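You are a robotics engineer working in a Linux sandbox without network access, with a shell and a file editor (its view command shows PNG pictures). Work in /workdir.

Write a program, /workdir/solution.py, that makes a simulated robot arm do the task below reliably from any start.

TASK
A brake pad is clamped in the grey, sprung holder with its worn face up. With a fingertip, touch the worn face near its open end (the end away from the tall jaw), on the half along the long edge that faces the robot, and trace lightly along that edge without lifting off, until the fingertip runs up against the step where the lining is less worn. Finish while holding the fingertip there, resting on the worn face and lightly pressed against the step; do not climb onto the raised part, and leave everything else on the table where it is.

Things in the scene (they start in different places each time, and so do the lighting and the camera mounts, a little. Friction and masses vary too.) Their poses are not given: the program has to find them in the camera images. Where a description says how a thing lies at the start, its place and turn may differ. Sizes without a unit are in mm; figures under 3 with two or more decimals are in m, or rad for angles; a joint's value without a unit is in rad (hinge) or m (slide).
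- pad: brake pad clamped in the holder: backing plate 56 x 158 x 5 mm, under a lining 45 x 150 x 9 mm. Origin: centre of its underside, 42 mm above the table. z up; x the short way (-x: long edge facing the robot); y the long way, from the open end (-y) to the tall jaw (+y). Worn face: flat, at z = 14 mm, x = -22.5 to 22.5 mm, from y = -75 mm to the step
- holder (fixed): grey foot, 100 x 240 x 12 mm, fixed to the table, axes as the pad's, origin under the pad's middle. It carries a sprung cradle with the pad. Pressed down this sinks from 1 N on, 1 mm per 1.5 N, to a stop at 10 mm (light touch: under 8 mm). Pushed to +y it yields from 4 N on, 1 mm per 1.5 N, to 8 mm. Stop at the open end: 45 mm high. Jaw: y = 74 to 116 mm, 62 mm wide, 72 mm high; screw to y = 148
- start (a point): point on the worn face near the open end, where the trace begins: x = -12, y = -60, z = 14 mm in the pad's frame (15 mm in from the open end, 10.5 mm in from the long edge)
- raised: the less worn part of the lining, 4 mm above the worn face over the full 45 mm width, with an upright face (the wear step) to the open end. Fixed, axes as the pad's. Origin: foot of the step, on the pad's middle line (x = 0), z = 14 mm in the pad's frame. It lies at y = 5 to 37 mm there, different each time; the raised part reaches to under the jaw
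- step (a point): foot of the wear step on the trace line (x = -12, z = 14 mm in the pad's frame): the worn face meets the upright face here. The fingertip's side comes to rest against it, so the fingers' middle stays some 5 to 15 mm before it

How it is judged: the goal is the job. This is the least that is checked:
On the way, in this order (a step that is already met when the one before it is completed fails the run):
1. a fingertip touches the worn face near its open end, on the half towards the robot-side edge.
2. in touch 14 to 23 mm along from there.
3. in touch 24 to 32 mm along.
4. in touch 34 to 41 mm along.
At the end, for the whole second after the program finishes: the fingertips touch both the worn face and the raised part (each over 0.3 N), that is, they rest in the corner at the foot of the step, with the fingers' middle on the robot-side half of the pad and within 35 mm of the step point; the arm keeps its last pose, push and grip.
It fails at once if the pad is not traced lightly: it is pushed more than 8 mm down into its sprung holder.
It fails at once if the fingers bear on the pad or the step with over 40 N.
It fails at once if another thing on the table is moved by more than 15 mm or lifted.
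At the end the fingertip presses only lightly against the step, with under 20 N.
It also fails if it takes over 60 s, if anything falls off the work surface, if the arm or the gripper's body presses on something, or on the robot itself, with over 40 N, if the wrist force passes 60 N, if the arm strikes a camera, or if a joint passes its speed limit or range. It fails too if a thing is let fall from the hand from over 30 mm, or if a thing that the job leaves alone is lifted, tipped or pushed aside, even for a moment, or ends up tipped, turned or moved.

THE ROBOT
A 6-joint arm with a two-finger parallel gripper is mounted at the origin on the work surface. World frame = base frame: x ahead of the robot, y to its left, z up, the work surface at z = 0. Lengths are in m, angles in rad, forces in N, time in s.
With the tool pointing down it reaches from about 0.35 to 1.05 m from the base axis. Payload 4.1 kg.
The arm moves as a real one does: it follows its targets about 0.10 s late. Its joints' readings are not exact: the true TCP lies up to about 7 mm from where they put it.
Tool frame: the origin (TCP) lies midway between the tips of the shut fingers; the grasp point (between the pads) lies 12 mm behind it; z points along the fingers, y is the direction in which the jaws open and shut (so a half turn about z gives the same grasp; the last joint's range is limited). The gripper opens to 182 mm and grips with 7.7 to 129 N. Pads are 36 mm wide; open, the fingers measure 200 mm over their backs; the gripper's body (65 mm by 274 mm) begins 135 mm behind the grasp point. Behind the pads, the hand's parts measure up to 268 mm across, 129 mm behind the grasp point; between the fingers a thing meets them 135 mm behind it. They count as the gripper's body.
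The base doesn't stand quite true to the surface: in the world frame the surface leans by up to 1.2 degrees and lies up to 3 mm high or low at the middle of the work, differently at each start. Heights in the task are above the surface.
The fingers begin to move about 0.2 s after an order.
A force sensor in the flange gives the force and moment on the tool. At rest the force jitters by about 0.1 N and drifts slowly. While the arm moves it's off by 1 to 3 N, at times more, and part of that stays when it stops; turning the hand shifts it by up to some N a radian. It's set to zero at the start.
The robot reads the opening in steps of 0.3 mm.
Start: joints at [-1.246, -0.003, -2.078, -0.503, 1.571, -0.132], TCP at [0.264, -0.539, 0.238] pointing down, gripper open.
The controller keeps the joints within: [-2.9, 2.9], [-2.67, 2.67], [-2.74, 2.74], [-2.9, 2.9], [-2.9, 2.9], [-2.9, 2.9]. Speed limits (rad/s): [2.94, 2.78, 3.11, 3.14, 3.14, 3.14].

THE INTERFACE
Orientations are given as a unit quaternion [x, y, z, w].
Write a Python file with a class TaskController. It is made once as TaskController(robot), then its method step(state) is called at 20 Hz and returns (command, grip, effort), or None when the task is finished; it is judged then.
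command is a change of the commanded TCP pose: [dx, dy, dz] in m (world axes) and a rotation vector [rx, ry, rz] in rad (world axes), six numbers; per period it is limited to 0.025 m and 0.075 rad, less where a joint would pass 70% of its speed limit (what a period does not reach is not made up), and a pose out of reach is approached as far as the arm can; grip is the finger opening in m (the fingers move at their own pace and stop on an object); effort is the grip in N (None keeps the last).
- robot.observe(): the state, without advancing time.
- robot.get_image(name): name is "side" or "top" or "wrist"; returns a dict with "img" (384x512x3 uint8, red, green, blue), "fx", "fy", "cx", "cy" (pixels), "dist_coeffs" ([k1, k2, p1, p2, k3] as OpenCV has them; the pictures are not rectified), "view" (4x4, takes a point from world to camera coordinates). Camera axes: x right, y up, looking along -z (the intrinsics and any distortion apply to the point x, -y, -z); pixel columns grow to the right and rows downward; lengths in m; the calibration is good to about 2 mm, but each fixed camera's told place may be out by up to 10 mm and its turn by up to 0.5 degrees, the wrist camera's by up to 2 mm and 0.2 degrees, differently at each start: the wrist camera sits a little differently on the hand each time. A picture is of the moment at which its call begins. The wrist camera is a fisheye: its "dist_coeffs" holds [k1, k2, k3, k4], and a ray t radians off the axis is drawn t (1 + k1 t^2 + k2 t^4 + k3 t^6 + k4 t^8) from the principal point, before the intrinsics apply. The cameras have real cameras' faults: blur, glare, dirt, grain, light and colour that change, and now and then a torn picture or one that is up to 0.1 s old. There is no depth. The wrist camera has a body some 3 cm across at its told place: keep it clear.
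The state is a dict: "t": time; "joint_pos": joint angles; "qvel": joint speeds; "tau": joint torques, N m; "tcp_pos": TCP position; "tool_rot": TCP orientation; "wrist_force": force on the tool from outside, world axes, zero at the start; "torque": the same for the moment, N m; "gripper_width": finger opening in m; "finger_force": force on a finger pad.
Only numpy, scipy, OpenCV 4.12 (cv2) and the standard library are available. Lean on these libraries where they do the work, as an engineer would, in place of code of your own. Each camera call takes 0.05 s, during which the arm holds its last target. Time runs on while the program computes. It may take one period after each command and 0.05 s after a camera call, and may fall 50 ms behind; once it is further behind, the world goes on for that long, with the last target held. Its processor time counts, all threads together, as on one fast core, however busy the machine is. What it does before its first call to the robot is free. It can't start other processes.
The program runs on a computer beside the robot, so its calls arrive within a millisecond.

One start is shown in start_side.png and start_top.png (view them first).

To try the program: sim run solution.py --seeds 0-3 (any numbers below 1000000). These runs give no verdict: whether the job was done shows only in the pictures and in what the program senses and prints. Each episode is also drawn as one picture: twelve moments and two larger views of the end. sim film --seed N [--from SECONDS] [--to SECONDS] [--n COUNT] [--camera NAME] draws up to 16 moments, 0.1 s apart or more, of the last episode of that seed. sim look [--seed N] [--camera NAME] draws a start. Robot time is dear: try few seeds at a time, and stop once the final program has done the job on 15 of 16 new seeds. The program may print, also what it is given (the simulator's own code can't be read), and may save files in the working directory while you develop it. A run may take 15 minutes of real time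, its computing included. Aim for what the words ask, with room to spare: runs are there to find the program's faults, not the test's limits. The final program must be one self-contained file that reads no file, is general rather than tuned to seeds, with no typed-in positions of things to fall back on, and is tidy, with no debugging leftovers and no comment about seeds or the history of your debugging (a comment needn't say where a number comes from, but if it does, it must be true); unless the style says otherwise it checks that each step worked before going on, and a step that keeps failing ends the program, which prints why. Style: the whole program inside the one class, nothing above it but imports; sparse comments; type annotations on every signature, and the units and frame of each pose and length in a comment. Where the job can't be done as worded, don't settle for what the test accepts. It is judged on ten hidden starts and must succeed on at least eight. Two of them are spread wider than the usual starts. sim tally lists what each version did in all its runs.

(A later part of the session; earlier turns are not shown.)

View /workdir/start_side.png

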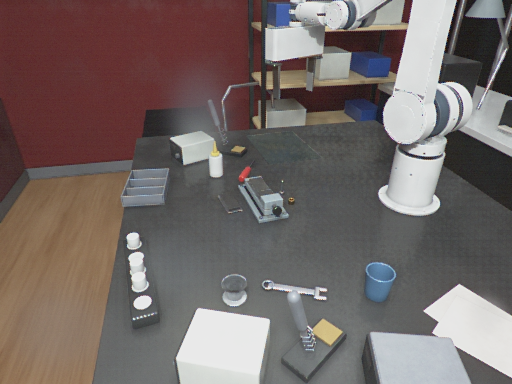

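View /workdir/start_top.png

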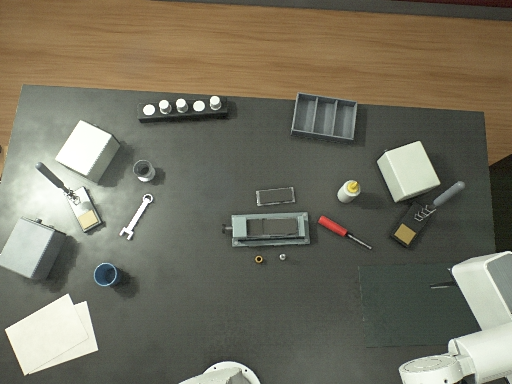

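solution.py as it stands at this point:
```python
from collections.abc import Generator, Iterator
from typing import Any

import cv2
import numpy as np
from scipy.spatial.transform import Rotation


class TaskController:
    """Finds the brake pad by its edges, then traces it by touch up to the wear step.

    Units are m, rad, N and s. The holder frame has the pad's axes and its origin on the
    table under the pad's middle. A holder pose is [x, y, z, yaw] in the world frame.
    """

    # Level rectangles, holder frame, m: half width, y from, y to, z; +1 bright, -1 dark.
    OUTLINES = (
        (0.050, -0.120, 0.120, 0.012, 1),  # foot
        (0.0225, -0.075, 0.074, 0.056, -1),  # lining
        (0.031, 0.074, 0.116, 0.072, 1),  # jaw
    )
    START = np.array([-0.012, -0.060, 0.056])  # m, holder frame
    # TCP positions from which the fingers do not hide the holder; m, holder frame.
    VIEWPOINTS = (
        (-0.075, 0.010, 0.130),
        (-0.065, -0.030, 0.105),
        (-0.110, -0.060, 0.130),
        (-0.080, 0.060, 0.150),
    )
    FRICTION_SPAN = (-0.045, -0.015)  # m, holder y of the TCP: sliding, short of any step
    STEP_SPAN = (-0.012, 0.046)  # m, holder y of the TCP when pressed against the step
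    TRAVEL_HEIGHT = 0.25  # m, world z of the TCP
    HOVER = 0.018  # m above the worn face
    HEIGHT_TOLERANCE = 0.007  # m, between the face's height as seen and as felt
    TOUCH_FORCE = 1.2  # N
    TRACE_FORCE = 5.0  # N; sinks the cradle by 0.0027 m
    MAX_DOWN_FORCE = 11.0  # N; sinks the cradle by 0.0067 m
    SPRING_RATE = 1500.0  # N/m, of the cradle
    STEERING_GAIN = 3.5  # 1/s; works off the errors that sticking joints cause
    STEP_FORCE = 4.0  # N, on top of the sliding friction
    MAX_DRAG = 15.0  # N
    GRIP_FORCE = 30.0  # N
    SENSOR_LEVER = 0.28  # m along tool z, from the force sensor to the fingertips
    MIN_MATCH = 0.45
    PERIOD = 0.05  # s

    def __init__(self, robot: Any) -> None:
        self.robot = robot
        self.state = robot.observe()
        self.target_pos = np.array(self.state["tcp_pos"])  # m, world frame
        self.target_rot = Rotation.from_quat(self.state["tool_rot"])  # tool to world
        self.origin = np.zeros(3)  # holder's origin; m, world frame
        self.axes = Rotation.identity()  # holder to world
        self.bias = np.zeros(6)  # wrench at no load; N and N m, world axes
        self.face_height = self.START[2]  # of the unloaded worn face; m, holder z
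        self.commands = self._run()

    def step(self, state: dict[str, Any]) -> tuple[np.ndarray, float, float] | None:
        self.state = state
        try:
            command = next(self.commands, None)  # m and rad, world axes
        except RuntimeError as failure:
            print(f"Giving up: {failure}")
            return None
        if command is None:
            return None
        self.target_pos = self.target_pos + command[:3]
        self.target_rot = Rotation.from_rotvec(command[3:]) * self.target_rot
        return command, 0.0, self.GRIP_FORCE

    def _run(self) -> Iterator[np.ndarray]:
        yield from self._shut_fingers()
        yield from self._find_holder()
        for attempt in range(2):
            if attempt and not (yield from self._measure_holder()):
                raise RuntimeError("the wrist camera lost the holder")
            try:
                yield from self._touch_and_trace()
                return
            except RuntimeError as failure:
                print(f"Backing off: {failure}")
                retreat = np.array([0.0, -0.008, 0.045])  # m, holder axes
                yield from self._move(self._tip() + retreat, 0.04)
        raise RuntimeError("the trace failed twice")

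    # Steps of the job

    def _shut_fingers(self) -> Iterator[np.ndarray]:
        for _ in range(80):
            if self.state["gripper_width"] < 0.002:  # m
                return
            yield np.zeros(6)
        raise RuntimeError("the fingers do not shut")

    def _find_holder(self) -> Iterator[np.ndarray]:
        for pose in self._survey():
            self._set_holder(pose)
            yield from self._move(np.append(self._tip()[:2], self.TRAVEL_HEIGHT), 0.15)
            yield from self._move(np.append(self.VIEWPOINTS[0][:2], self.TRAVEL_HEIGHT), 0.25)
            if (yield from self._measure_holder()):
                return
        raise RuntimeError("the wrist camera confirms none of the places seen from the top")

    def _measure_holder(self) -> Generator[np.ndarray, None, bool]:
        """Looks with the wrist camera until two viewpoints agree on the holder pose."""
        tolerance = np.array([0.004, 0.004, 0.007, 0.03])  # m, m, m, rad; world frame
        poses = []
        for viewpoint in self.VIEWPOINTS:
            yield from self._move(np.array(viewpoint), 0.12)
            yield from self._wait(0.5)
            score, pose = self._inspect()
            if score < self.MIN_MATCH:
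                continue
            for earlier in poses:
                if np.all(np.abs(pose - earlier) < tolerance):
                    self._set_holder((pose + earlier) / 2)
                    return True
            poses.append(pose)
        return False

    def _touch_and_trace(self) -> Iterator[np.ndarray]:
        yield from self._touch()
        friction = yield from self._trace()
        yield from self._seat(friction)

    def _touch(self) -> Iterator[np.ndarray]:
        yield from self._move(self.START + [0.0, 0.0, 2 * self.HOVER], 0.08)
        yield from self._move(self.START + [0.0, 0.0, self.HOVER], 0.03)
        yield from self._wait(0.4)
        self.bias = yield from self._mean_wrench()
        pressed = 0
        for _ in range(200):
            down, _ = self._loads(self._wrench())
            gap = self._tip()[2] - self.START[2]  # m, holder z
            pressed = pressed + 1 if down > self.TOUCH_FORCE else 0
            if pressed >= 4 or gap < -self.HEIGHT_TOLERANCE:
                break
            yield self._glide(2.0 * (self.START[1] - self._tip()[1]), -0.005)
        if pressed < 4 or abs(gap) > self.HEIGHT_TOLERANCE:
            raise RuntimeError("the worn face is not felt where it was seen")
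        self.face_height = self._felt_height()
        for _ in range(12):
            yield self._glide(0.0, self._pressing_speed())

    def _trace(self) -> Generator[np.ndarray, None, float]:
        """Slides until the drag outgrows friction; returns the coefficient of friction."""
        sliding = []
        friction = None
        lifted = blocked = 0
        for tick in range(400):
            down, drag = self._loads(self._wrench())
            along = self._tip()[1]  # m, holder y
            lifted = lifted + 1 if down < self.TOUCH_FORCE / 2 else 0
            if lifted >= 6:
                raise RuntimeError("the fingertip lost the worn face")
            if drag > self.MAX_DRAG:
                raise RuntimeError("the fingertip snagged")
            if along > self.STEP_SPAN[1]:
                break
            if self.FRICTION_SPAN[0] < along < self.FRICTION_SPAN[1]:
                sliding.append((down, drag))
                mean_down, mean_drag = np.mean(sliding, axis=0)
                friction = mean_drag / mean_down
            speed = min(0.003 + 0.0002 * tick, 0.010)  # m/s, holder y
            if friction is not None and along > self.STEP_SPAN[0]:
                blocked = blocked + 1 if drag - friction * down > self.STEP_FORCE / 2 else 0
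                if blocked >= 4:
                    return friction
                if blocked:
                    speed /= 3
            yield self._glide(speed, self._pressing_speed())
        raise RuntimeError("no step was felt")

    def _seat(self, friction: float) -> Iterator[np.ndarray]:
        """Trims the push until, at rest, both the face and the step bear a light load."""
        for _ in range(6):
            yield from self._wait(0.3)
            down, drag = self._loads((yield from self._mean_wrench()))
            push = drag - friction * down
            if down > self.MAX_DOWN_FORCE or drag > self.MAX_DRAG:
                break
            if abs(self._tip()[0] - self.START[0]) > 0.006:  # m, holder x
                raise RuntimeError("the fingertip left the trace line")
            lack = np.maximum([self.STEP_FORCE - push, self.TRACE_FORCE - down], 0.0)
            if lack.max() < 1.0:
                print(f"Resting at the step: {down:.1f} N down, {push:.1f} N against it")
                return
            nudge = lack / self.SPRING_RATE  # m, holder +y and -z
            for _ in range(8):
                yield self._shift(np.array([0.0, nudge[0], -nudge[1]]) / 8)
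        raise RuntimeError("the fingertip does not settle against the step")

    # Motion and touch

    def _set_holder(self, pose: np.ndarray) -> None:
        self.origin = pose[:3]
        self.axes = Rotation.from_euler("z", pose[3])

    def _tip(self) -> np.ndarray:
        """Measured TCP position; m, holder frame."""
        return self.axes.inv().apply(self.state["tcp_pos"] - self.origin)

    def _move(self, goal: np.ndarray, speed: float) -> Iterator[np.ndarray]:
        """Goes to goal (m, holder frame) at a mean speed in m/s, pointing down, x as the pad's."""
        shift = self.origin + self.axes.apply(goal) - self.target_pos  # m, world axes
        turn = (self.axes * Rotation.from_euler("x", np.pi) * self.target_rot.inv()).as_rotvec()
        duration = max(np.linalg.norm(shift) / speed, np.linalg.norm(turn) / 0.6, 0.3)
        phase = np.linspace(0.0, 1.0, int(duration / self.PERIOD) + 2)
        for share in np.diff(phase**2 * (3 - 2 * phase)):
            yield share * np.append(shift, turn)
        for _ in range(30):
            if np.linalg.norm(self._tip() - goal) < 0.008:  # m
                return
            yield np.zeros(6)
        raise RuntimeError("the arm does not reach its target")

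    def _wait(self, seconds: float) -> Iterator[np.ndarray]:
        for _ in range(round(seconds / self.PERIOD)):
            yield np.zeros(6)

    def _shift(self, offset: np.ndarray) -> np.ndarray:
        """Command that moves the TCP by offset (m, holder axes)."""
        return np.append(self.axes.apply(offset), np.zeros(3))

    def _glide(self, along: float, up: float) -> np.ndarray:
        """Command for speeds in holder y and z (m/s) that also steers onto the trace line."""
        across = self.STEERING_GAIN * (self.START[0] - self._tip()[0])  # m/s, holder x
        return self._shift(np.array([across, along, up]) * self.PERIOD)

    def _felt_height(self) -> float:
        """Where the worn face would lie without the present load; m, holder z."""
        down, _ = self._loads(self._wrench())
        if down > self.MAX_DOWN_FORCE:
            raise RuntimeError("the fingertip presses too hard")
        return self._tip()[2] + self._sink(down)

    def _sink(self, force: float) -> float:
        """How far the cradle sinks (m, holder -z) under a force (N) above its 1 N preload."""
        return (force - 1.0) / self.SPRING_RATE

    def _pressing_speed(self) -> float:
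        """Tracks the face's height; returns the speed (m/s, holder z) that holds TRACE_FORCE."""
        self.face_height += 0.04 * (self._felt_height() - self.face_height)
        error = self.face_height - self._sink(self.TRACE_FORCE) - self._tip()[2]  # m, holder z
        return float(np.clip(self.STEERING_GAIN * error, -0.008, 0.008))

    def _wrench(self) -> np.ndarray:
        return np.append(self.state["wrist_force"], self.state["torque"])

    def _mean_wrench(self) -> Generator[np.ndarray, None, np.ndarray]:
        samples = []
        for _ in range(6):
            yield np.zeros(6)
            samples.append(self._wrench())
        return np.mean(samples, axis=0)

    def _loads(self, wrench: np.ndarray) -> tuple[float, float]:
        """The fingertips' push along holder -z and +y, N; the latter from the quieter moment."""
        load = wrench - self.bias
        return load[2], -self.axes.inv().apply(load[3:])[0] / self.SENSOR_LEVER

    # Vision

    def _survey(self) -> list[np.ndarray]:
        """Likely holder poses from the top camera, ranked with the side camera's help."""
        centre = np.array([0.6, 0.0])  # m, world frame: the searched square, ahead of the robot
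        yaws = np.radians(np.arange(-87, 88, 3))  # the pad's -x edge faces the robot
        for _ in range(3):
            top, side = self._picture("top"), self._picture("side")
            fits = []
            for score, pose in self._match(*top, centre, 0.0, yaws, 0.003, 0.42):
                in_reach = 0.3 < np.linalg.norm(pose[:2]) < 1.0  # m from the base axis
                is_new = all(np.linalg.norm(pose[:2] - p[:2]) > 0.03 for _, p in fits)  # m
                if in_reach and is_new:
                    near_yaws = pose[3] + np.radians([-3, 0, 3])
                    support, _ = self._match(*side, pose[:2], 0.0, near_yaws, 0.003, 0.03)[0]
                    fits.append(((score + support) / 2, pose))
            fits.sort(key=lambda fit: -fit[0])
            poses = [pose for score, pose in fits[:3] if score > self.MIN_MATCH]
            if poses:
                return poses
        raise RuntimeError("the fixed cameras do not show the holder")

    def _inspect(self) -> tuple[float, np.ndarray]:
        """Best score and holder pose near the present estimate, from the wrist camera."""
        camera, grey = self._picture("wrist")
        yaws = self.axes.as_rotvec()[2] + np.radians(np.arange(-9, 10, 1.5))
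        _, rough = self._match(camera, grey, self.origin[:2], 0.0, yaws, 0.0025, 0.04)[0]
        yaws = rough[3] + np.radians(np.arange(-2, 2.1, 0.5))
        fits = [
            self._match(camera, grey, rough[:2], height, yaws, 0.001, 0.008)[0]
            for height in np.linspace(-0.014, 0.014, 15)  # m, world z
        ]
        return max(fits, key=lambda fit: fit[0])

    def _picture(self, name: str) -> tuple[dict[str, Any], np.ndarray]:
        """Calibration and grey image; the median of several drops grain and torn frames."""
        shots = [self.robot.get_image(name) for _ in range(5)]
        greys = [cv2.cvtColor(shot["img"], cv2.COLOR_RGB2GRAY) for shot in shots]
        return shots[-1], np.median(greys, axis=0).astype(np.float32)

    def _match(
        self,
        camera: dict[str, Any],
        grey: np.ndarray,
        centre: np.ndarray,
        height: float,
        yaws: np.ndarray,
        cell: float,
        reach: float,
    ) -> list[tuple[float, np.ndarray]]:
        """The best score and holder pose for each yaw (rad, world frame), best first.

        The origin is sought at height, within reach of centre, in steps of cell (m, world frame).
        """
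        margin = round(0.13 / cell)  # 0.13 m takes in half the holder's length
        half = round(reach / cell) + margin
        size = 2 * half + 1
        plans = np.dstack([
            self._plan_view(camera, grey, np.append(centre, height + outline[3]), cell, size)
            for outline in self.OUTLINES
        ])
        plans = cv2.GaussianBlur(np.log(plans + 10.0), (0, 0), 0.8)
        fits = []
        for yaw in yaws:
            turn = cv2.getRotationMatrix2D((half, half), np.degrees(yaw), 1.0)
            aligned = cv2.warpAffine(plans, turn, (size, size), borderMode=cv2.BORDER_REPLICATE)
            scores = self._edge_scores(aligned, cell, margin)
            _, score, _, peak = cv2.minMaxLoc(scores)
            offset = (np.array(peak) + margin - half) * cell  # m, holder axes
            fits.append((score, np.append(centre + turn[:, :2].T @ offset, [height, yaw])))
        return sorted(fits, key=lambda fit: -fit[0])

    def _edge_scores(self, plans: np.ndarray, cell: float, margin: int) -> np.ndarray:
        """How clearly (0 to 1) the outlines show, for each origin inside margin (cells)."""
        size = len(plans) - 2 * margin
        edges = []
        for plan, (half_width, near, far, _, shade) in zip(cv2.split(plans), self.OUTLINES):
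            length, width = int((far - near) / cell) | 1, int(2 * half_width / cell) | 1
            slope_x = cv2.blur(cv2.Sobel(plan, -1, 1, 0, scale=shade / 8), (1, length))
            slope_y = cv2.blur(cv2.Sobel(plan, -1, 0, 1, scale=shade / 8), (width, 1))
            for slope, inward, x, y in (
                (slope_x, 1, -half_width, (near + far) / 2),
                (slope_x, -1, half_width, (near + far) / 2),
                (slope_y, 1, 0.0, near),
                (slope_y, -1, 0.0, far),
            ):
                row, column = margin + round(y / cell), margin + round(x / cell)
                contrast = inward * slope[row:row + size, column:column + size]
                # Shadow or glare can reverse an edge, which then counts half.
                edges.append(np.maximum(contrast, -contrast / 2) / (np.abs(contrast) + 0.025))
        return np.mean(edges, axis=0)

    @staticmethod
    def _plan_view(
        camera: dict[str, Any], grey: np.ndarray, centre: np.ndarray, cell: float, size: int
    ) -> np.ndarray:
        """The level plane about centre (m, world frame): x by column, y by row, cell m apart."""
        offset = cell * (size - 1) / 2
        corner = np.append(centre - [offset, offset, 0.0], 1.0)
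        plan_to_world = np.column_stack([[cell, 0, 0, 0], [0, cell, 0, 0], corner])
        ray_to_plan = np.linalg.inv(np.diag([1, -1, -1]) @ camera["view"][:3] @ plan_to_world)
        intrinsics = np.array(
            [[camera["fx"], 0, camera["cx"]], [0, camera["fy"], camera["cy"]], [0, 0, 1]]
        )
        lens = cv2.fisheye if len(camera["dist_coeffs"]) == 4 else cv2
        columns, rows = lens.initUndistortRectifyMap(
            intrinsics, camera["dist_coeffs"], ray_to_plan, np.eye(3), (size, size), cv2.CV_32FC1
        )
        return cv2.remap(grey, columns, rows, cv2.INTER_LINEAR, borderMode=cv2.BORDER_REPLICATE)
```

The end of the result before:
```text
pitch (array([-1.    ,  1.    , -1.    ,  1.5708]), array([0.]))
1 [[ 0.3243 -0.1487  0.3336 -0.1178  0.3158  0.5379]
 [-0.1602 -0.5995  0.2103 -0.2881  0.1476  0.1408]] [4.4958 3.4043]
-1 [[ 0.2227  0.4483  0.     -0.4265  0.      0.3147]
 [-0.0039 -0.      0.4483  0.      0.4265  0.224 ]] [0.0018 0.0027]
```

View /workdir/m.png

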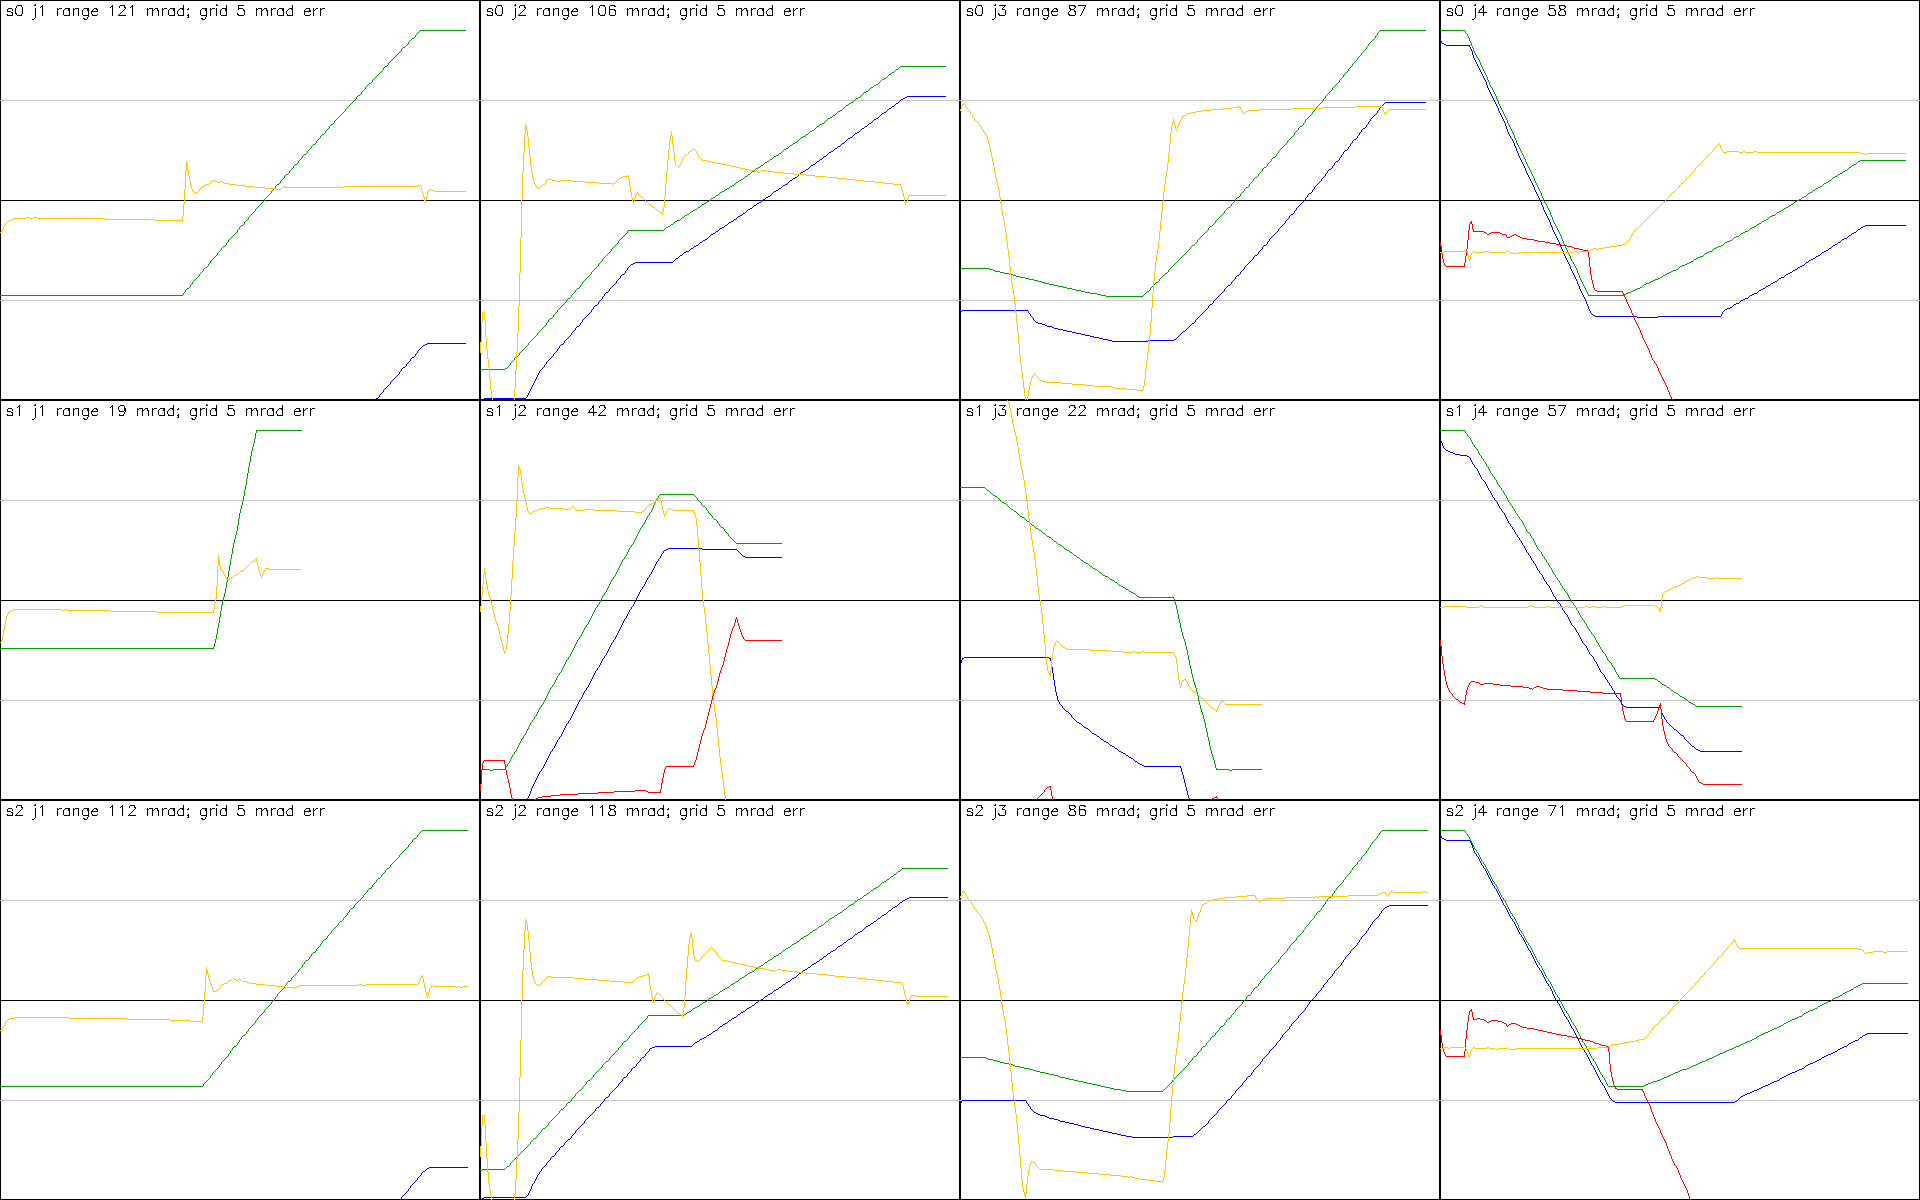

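```bash
cd /workdir; { sed -n '1,8p' ed.py; cat <<'E'
rep("    STEERING_GAIN = 3.5  # 1/s; works off the errors that sticking joints cause\n","    TRIM_GAIN = 2.5  # lead of the commanded pose per unit of pose error\n    TRACE_SPEED = 0.008  # m/s, holder y\n")
rep("""        self.commands =""","""        self.path_point = self.START.copy()  # where the TCP should be; m, holder frame
        self.trim = np.zeros(6)  # commanded pose less wanted pose; m and rad, world axes
        self.commands =""")
rep("""        yield from self._move(self.START + [0.0, 0.0, 2 * self.HOVER], 0.08)
        yield from self._move(self.START + [0.0, 0.0, self.HOVER], 0.03)
""","""        self.path_point = self.START + [0.0, 0.0, self.HOVER]
        self.trim = np.zeros(6)
        yield from self._move(self.path_point + [0.0, 0.0, self.HOVER], 0.08)
        yield from self._move(self.path_point, 0.03)
""")
rep("self._glide(2.0 * (self.START[1] - self._tip()[1]), -0.005)","self._glide(0.0, -0.005)")
rep("min(0.003 + 0.0002 * tick, 0.010)  # m/s, holder y","self.TRACE_SPEED * min((tick + 1) / 30, 1.0)")
rep("speed /= 3","speed /= 2")
rep("""            nudge = lack / self.SPRING_RATE  # m, holder +y and -z
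            for _ in range(8):
                yield self._shift(np.array([0.0, nudge[0], -nudge[1]]) / 8)
""","""            nudge = lack / self.SPRING_RATE / (10 * self.PERIOD)  # m/s, holder +y and -z
            for _ in range(10):
                yield self._glide(nudge[0], -nudge[1])
""")
rep("""(self.axes * Rotation.from_euler("x", np.pi) * self.target_rot.inv()).as_rotvec()""","""(self._upright() * self.target_rot.inv()).as_rotvec()  # rad, world axes""")
rep("at a mean speed in m/s, pointing down, x as the pad's.","at a mean speed in m/s, ending upright.")
rep("    def _move(",'''    def _upright(self) -> Rotation:
        """Tool to world: pointing down, with the fingers one behind the other along the pad."""
        return self.axes * Rotation.from_euler("x", np.pi)

    def _move(''')
span("    def _shift(","    def _felt_height",'''    def _glide(self, along: float, up: float) -> np.ndarray:
        """Advances the path point at speeds in holder y and z (m/s); returns the command."""
        self.path_point = self.path_point + np.array([0.0, along, up]) * self.PERIOD
        wanted = self.origin + self.axes.apply(self.path_point)  # m, world frame
        tilt = self._upright() * Rotation.from_quat(self.state["tool_rot"]).inv()
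        error = np.append(wanted - self.state["tcp_pos"], tilt.as_rotvec())  # m, rad; world axes
        # Joints stick when they reverse. Trimming the whole pose urges on only the stuck
        # joint, and a proportional trim cannot wind up.
        self.trim += 0.08 * (self.TRIM_GAIN * error - self.trim)
        turn = Rotation.from_rotvec(self.trim[3:]) * self._upright() * self.target_rot.inv()
        return np.append(wanted + self.trim[:3] - self.target_pos, turn.as_rotvec())

''')
span("        self.face_height += 0.04","    def _wrench",'''        self.face_height += 0.03 * (self._felt_height() - self.face_height)
        height = self.face_height - self._sink(self.TRACE_FORCE)  # m, holder z
        return 3.0 * (height - self.path_point[2])

''')
open('solution.py','w').write(s)
E
} > ed2.py; python3 ed2.py; cat solution.py tail.py > dev.py; sim run dev.py --seeds 1,8,10,11; python3 ana.py 4
```

View /workdir/m.png

```text
seed 1: ran (30.92 s, 1.02 s of it while the program computed)
  peaks (forces smoothed over 0.04 s; joint_speed as a share of its limit): {'wrist_N': 13.41, 'joint_speed': 0.28}
  printed:
    Resting at the step: 6.5 N down, 4.3 N against it
    id 29529 1 s later [ 6.4 11.5] 10.6 fits [0.73, 0.72] [0.645 0.115 0.003] 0.53
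seed 8: ran (32.23 s, 1.08 s of it while the program computed)
  peaks (forces smoothed over 0.04 s; joint_speed as a share of its limit): {'wrist_N': 9.52, 'joint_speed': 0.36}
  printed:
    Resting at the step: 4.7 N down, 4.1 N against it
    id 46757 1 s later [4.6 8.1] 9.0 fits [0.68, 0.64] [0.432 0.21  0.004] 0.34
seed 10: ran (29.47 s, 1.07 s of it while the program computed)
  peaks (forces smoothed over 0.04 s; joint_speed as a share of its limit): {'wrist_N': 10.5, 'joint_speed': 0.27}
  printed:
    Resting at the step: 5.9 N down, 3.5 N against it
    id 35161 1 s later [6.  8.2] 9.6 fits [0.68, 0.65] [0.691 0.011 0.003] -0.42
seed 11: ran (27.87 s, 1.07 s of it while the program computed)
  peaks (forces smoothed over 0.04 s; joint_speed as a share of its limit): {'wrist_N': 10.17, 'joint_speed': 0.31}
  printed:
    Resting at the step: 5.2 N down, 3.8 N against it
    id 62569 1 s later [5.2 8.1] 9.0 fits [0.7, 0.63] [ 0.509  0.1   -0.001] -0.57
seed 1 drawn, picture: /workdir/pics/film_32_1.png
seed 8 drawn, picture: /workdir/pics/film_32_8.png
seed 10 drawn, picture: /workdir/pics/film_32_10.png
seed 11 drawn, picture: /workdir/pics/film_32_11.png
4 run
35161 touch [-12.5 -58.5  56.7] x -13.1 -11.2 down 3.9 7.2 ffmin 4.5 sink 4.4 end [-11.4  13.5  53.1] seen [-12.4  14.   54.1] step 22.0 F [5.9 8.2] 9.6
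29529 touch [-12.5 -61.3  54.5] x -13.4 -11.5 down 4.8 7.3 ffmin 4.9 sink 4.5 end [-12.8  10.   50.9] seen [-13.9   8.8  51.9] step 16.5 F [ 6.4 11.5] 10.6
62569 touch [-12.7 -59.   56.7] x -13.5 -11.1 down 3.9 6.8 ffmin 3.8 sink 4.1 end [-11.4   4.6  53.2] seen [-12.9   4.6  54.2] step 11.0 F [5.3 8.1] 9.0
46757 touch [-11.5 -59.3  55.4] x -13.4 -11.3 down 3.7 6.6 ffmin 4.2 sink 3.5 end [-12.3  27.   52.8] seen [-13.3  26.5  52.8] step 33.0 F [4.8 8.1] 9.0
```

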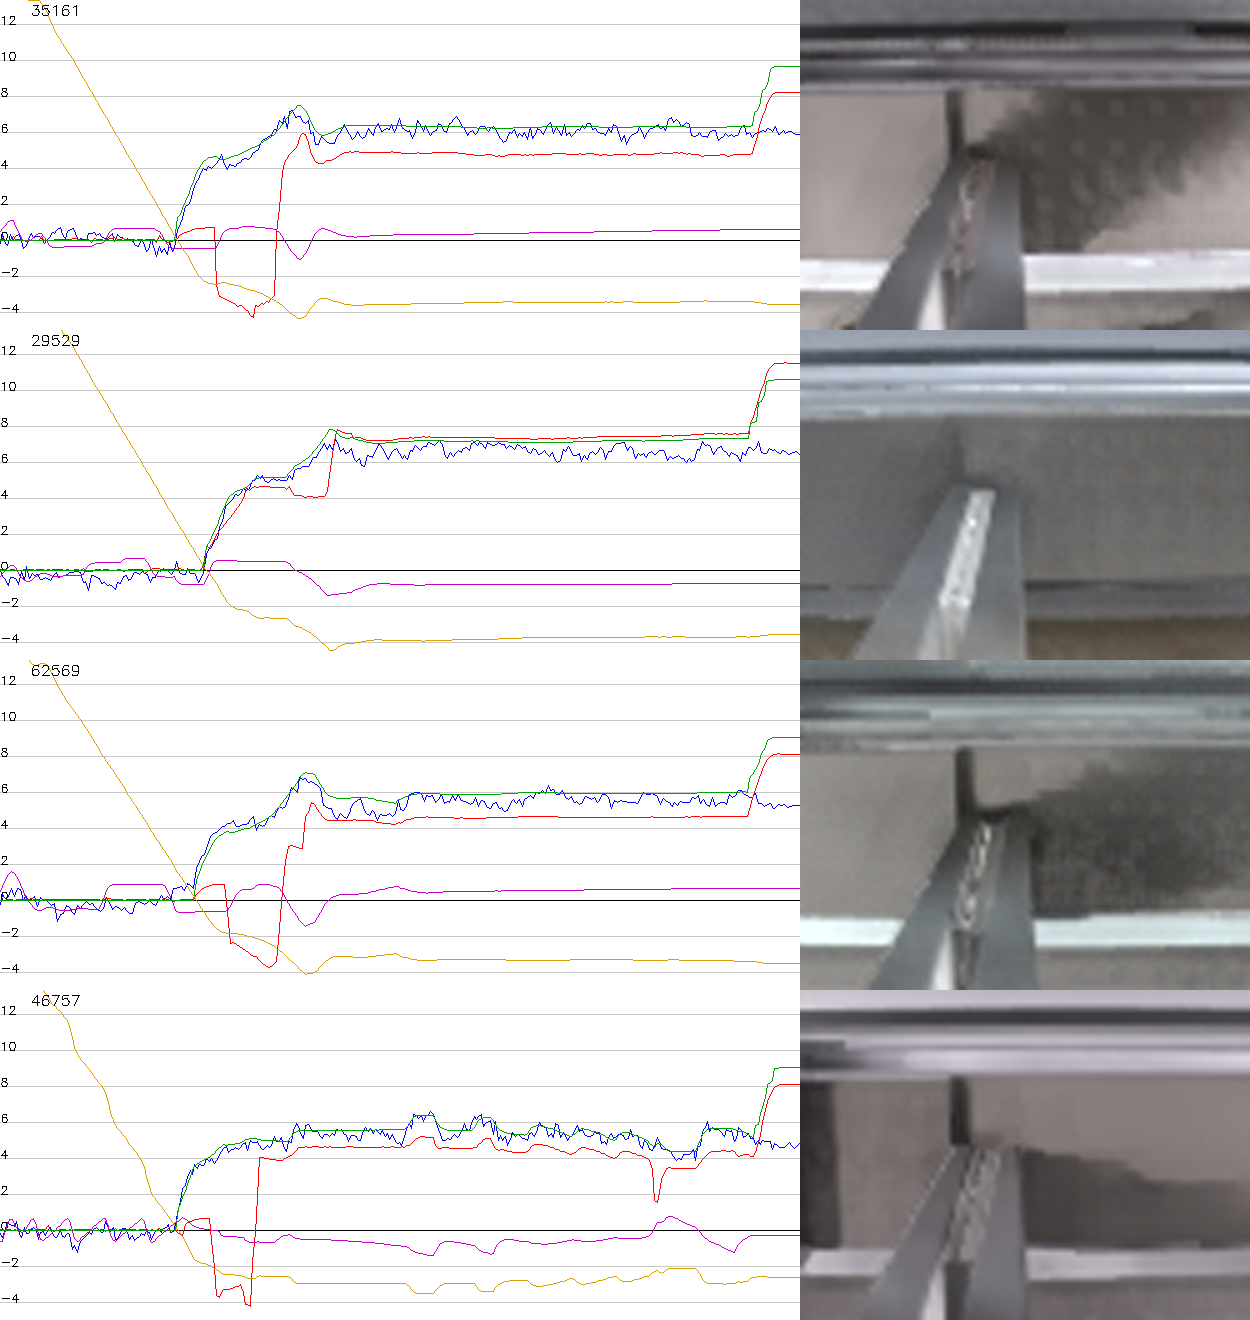

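```bash
cd /workdir; sed -i 's/TRACE_FORCE = 5.0  # N; sinks the cradle by 0.0027 m/TRACE_FORCE = 4.5  # N; sinks the cradle by 0.0023 m/' solution.py; sed -n 1,275p solution.py; awk 'length>100' solution.py; cat solution.py tail.py > dev.py; sim run dev.py --seeds 1000-1006 | grep -v drawn; python3 ana.py 7
```

View /workdir/m.png

```text
from collections.abc import Generator, Iterator
from typing import Any

import cv2
import numpy as np
from scipy.spatial.transform import Rotation


class TaskController:
    """Finds the brake pad by its edges, then traces it by touch up to the wear step.

    Units are m, rad, N and s. The holder frame has the pad's axes and its origin on the
    table under the pad's middle. A holder pose is [x, y, z, yaw] in the world frame.
    """

    # Level rectangles, holder frame, m: half width, y from, y to, z; +1 bright, -1 dark.
    OUTLINES = (
        (0.050, -0.120, 0.120, 0.012, 1),  # foot
        (0.0225, -0.075, 0.074, 0.056, -1),  # lining
        (0.031, 0.074, 0.116, 0.072, 1),  # jaw
    )
    START = np.array([-0.012, -0.060, 0.056])  # m, holder frame
    # TCP positions from which the fingers do not hide the holder; m, holder frame.
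    VIEWPOINTS = (
        (-0.075, 0.010, 0.130),
        (-0.065, -0.030, 0.105),
        (-0.110, -0.060, 0.130),
        (-0.080, 0.060, 0.150),
    )
    FRICTION_SPAN = (-0.045, -0.015)  # m, holder y of the TCP: sliding, short of any step
    STEP_SPAN = (-0.012, 0.046)  # m, holder y of the TCP when pressed against the step
    TRAVEL_HEIGHT = 0.25  # m, world z of the TCP
    HOVER = 0.018  # m above the worn face
    HEIGHT_TOLERANCE = 0.007  # m, between the face's height as seen and as felt
    TOUCH_FORCE = 1.2  # N
    TRACE_FORCE = 4.5  # N; sinks the cradle by 0.0023 m
    MAX_DOWN_FORCE = 11.0  # N; sinks the cradle by 0.0067 m
    SPRING_RATE = 1500.0  # N/m, of the cradle
    TRIM_GAIN = 2.5  # lead of the commanded pose per unit of pose error
    TRACE_SPEED = 0.008  # m/s, holder y
    STEP_FORCE = 4.0  # N, on top of the sliding friction
    MAX_DRAG = 15.0  # N
    GRIP_FORCE = 30.0  # N
    SENSOR_LEVER = 0.28  # m along tool z, from the force sensor to the fingertips
    MIN_MATCH = 0.45
    PERIOD = 0.05  # s

    def __init__(self, robot: Any) -> None:
        self.robot = robot
        self.state = robot.observe()
        self.target_pos = np.array(self.state["tcp_pos"])  # m, world frame
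        self.target_rot = Rotation.from_quat(self.state["tool_rot"])  # tool to world
        self.origin = np.zeros(3)  # holder's origin; m, world frame
        self.axes = Rotation.identity()  # holder to world
        self.bias = np.zeros(6)  # wrench at no load; N and N m, world axes
        self.face_height = self.START[2]  # of the unloaded worn face; m, holder z
        self.path_point = self.START.copy()  # where the TCP should be; m, holder frame
        self.trim = np.zeros(6)  # commanded pose less wanted pose; m and rad, world axes
        self.commands = self._run()

    def step(self, state: dict[str, Any]) -> tuple[np.ndarray, float, float] | None:
        self.state = state
        try:
            command = next(self.commands, None)  # m and rad, world axes
        except RuntimeError as failure:
            print(f"Giving up: {failure}")
            return None
        if command is None:
            return None
        self.target_pos = self.target_pos + command[:3]
        self.target_rot = Rotation.from_rotvec(command[3:]) * self.target_rot
        return command, 0.0, self.GRIP_FORCE

    def _run(self) -> Iterator[np.ndarray]:
        yield from self._shut_fingers()
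        yield from self._find_holder()
        for attempt in range(2):
            if attempt and not (yield from self._measure_holder()):
                raise RuntimeError("the wrist camera lost the holder")
            try:
                yield from self._touch_and_trace()
                return
            except RuntimeError as failure:
                print(f"Backing off: {failure}")
                retreat = np.array([0.0, -0.008, 0.045])  # m, holder axes
                yield from self._move(self._tip() + retreat, 0.04)
        raise RuntimeError("the trace failed twice")

    # Steps of the job

    def _shut_fingers(self) -> Iterator[np.ndarray]:
        for _ in range(80):
            if self.state["gripper_width"] < 0.002:  # m
                return
            yield np.zeros(6)
        raise RuntimeError("the fingers do not shut")

    def _find_holder(self) -> Iterator[np.ndarray]:
        for pose in self._survey():
            self._set_holder(pose)
            yield from self._move(np.append(self._tip()[:2], self.TRAVEL_HEIGHT), 0.15)
            yield from self._move(np.append(self.VIEWPOINTS[0][:2], self.TRAVEL_HEIGHT), 0.25)
            if (yield from self._measure_holder()):
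                return
        raise RuntimeError("the wrist camera confirms none of the places seen from the top")

    def _measure_holder(self) -> Generator[np.ndarray, None, bool]:
        """Looks with the wrist camera until two viewpoints agree on the holder pose."""
        tolerance = np.array([0.004, 0.004, 0.007, 0.03])  # m, m, m, rad; world frame
        poses = []
        for viewpoint in self.VIEWPOINTS:
            yield from self._move(np.array(viewpoint), 0.12)
            yield from self._wait(0.5)
            score, pose = self._inspect()
            if score < self.MIN_MATCH:
                continue
            for earlier in poses:
                if np.all(np.abs(pose - earlier) < tolerance):
                    self._set_holder((pose + earlier) / 2)
                    return True
            poses.append(pose)
        return False

    def _touch_and_trace(self) -> Iterator[np.ndarray]:
        yield from self._touch()
        friction = yield from self._trace()
        yield from self._seat(friction)

    def _touch(self) -> Iterator[np.ndarray]:
        self.path_point = self.START + [0.0, 0.0, self.HOVER]
        self.trim = np.zeros(6)
        yield from self._move(self.path_point + [0.0, 0.0, self.HOVER], 0.08)
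        yield from self._move(self.path_point, 0.03)
        yield from self._wait(0.4)
        self.bias = yield from self._mean_wrench()
        pressed = 0
        for _ in range(200):
            down, _ = self._loads(self._wrench())
            gap = self._tip()[2] - self.START[2]  # m, holder z
            pressed = pressed + 1 if down > self.TOUCH_FORCE else 0
            if pressed >= 4 or gap < -self.HEIGHT_TOLERANCE:
                break
            yield self._glide(0.0, -0.005)
        if pressed < 4 or abs(gap) > self.HEIGHT_TOLERANCE:
            raise RuntimeError("the worn face is not felt where it was seen")
        self.face_height = self._felt_height()
        for _ in range(12):
            yield self._glide(0.0, self._pressing_speed())

    def _trace(self) -> Generator[np.ndarray, None, float]:
        """Slides until the drag outgrows friction; returns the coefficient of friction."""
        sliding = []
        friction = None
        lifted = blocked = 0
        for tick in range(400):
            down, drag = self._loads(self._wrench())
            along = self._tip()[1]  # m, holder y
            lifted = lifted + 1 if down < self.TOUCH_FORCE / 2 else 0
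            if lifted >= 6:
                raise RuntimeError("the fingertip lost the worn face")
            if drag > self.MAX_DRAG:
                raise RuntimeError("the fingertip snagged")
            if along > self.STEP_SPAN[1]:
                break
            if self.FRICTION_SPAN[0] < along < self.FRICTION_SPAN[1]:
                sliding.append((down, drag))
                mean_down, mean_drag = np.mean(sliding, axis=0)
                friction = mean_drag / mean_down
            speed = self.TRACE_SPEED * min((tick + 1) / 30, 1.0)
            if friction is not None and along > self.STEP_SPAN[0]:
                blocked = blocked + 1 if drag - friction * down > self.STEP_FORCE / 2 else 0
                if blocked >= 4:
                    return friction
                if blocked:
                    speed /= 2
            yield self._glide(speed, self._pressing_speed())
        raise RuntimeError("no step was felt")

    def _seat(self, friction: float) -> Iterator[np.ndarray]:
        """Trims the push until, at rest, both the face and the step bear a light load."""
        for _ in range(6):
            yield from self._wait(0.3)
            down, drag = self._loads((yield from self._mean_wrench()))
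            push = drag - friction * down
            if down > self.MAX_DOWN_FORCE or drag > self.MAX_DRAG:
                break
            if abs(self._tip()[0] - self.START[0]) > 0.006:  # m, holder x
                raise RuntimeError("the fingertip left the trace line")
            lack = np.maximum([self.STEP_FORCE - push, self.TRACE_FORCE - down], 0.0)
            if lack.max() < 1.0:
                print(f"Resting at the step: {down:.1f} N down, {push:.1f} N against it")
                return
            nudge = lack / self.SPRING_RATE / (10 * self.PERIOD)  # m/s, holder +y and -z
            for _ in range(10):
                yield self._glide(nudge[0], -nudge[1])
        raise RuntimeError("the fingertip does not settle against the step")

    # Motion and touch

    def _set_holder(self, pose: np.ndarray) -> None:
        self.origin = pose[:3]
        self.axes = Rotation.from_euler("z", pose[3])

    def _tip(self) -> np.ndarray:
        """Measured TCP position; m, holder frame."""
        return self.axes.inv().apply(self.state["tcp_pos"] - self.origin)

    def _upright(self) -> Rotation:
        """Tool to world: pointing down, with the fingers one behind the other along the pad."""
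        return self.axes * Rotation.from_euler("x", np.pi)

    def _move(self, goal: np.ndarray, speed: float) -> Iterator[np.ndarray]:
        """Goes to goal (m, holder frame) at a mean speed in m/s, ending upright."""
        shift = self.origin + self.axes.apply(goal) - self.target_pos  # m, world axes
        turn = (self._upright() * self.target_rot.inv()).as_rotvec()  # rad, world axes
        duration = max(np.linalg.norm(shift) / speed, np.linalg.norm(turn) / 0.6, 0.3)
        phase = np.linspace(0.0, 1.0, int(duration / self.PERIOD) + 2)
        for share in np.diff(phase**2 * (3 - 2 * phase)):
            yield share * np.append(shift, turn)
        for _ in range(30):
            if np.linalg.norm(self._tip() - goal) < 0.008:  # m
                return
            yield np.zeros(6)
        raise RuntimeError("the arm does not reach its target")

    def _wait(self, seconds: float) -> Iterator[np.ndarray]:
        for _ in range(round(seconds / self.PERIOD)):
            yield np.zeros(6)

    def _glide(self, along: float, up: float) -> np.ndarray:
        """Advances the path point at speeds in holder y and z (m/s); returns the command."""
        self.path_point = self.path_point + np.array([0.0, along, up]) * self.PERIOD
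        wanted = self.origin + self.axes.apply(self.path_point)  # m, world frame
        tilt = self._upright() * Rotation.from_quat(self.state["tool_rot"]).inv()
        error = np.append(wanted - self.state["tcp_pos"], tilt.as_rotvec())  # m, rad; world axes
        # Joints stick when they reverse. Trimming the whole pose urges on only the stuck
        # joint, and a proportional trim cannot wind up.
        self.trim += 0.08 * (self.TRIM_GAIN * error - self.trim)
        turn = Rotation.from_rotvec(self.trim[3:]) * self._upright() * self.target_rot.inv()
        return np.append(wanted + self.trim[:3] - self.target_pos, turn.as_rotvec())

    def _felt_height(self) -> float:
        """Where the worn face would lie without the present load; m, holder z."""
        down, _ = self._loads(self._wrench())
        if down > self.MAX_DOWN_FORCE:
            raise RuntimeError("the fingertip presses too hard")
        return self._tip()[2] + self._sink(down)

    def _sink(self, force: float) -> float:
        """How far the cradle sinks (m, holder -z) under a force (N) above its 1 N preload."""
        return (force - 1.0) / self.SPRING_RATE

    def _pressing_speed(self) -> float:
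        """Tracks the face's height; returns the speed (m/s, holder z) that holds TRACE_FORCE."""
        self.face_height += 0.03 * (self._felt_height() - self.face_height)
        height = self.face_height - self._sink(self.TRACE_FORCE)  # m, holder z
        return 3.0 * (height - self.path_point[2])

    def _wrench(self) -> np.ndarray:
        return np.append(self.state["wrist_force"], self.state["torque"])

    def _mean_wrench(self) -> Generator[np.ndarray, None, np.ndarray]:
        samples = []
        for _ in range(6):
            yield np.zeros(6)
            samples.append(self._wrench())
        return np.mean(samples, axis=0)

    def _loads(self, wrench: np.ndarray) -> tuple[float, float]:
        """The fingertips' push along holder -z and +y, N; the latter from the quieter moment."""
        load = wrench - self.bias
        return load[2], -self.axes.inv().apply(load[3:])[0] / self.SENSOR_LEVER

    # Vision

seed 1000: ran (29.32 s, 1.02 s of it while the program computed)
  peaks (forces smoothed over 0.04 s; joint_speed as a share of its limit): {'wrist_N': 8.75, 'joint_speed': 0.28}
  printed:
    Resting at the step: 4.2 N down, 3.1 N against it
    id 74316 1 s later [4.2 6.7] 7.0 fits [0.64, 0.61] [0.551 0.036 0.001] -0.35
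seed 1001: ran (28.25 s, 1.05 s of it while the program computed)
  peaks (forces smoothed over 0.04 s; joint_speed as a share of its limit): {'wrist_N': 9.97, 'joint_speed': 0.28}
  printed:
    Resting at the step: 5.4 N down, 3.4 N against it
    id 49473 1 s later [5.3 7.9] 9.4 fits [0.65, 0.64] [ 0.625 -0.171 -0.001] 0.43
seed 1002: ran (28.39 s, 1.14 s of it while the program computed)
  peaks (forces smoothed over 0.04 s; joint_speed as a share of its limit): {'wrist_N': 10.61, 'joint_speed': 0.28}
  printed:
    Resting at the step: 5.6 N down, 3.8 N against it
    id 41648 1 s later [5.9 8.9] 9.3 fits [0.65, 0.64] [ 0.51  -0.013  0.004] -0.13
seed 1003: ran (30.63 s, 1.13 s of it while the program computed)
  peaks (forces smoothed over 0.04 s; joint_speed as a share of its limit): {'wrist_N': 10.12, 'joint_speed': 0.28}
  printed:
    Resting at the step: 5.8 N down, 3.9 N against it
    id 19095 1 s later [5.7 8.5] 9.4 fits [0.69, 0.7] [ 0.557 -0.095  0.002] 0.2
seed 1004: ran (30.73 s, 1.13 s of it while the program computed)
  peaks (forces smoothed over 0.04 s; joint_speed as a share of its limit): {'wrist_N': 13.03, 'joint_speed': 0.28}
  printed:
    Resting at the step: 6.6 N down, 3.9 N against it
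    id 14648 1 s later [ 6.5 10. ] 10.9 fits [0.69, 0.67] [ 0.51  -0.05   0.004] -0.14
seed 1005: ran (31.41 s, 1.11 s of it while the program computed)
  peaks (forces smoothed over 0.04 s; joint_speed as a share of its limit): {'wrist_N': 9.5, 'joint_speed': 0.28}
  printed:
    Resting at the step: 4.8 N down, 4.0 N against it
    id 62217 1 s later [4.6 7.9] 8.6 fits [0.62, 0.63] [0.594 0.001 0.002] 0.15
seed 1006: ran (29.74 s, 0.99 s of it while the program computed)
  peaks (forces smoothed over 0.04 s; joint_speed as a share of its limit): {'wrist_N': 9.75, 'joint_speed': 0.28}
  printed:
    Resting at the step: 5.3 N down, 3.3 N against it
    id 36314 1 s later [5.2 7.7] 8.2 fits [0.68, 0.58] [ 0.474 -0.068  0.001] -0.31
7 run
41648 touch [-12.3 -60.6  56.7] x -14.8 -10.4 down 2.1 7.1 ffmin 3.2 sink 4.5 end [-13.9  11.1  52.6] seen [-13.6   9.8  52.6] step 17.5 F [5.6 8.9] 9.3
49473 touch [-11.6 -59.7  56.4] x -13.8 -11.8 down 3.2 6.4 ffmin 3.3 sink 4.1 end [-13.2   2.8  53.6] seen [-14.3   2.3  52.6] step 8.5 F [5.4 7.8] 9.4
74316 touch [-12.3 -58.7  56.2] x -14.0 -10.9 down 2.2 6.6 ffmin 3.3 sink 3.7 end [-12.   15.6  53.2] seen [-12.9  14.7  48.2] step 20.5 F [4.2 6.7] 7.0
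19095 touch [-11.5 -59.2  56.7] x -13.9 -11.9 down 3.5 6.7 ffmin 3.7 sink 3.6 end [-13.1  22.9  54.3] seen [-14.2  21.3  52.3] step 27.5 F [6.  8.5] 9.4
62217 touch [-11.8 -59.3  55.2] x -12.7 -11.5 down 2.5 6.6 ffmin 3.0 sink 3.1 end [-12.   25.3  54.1] seen [-11.6  24.5  54.1] step 32.0 F [4.8 7.9] 8.6
14648 touch [-11.2 -59.4  52.8] x -14.2 -11.8 down 3.9 7.2 ffmin 4.2 sink 3.6 end [-13.8  19.9  49.9] seen [-13.9  18.3  51.9] step 24.5 F [ 6.5 10. ] 10.9
36314 touch [-11.4 -60.7  56.4] x -14.1 -10.4 down 2.0 6.9 ffmin 2.9 sink 2.9 end [-13.2  23.   54.5] seen [-13.   22.6  55.5] step 30.5 F [5.3 7.7] 8.2
```

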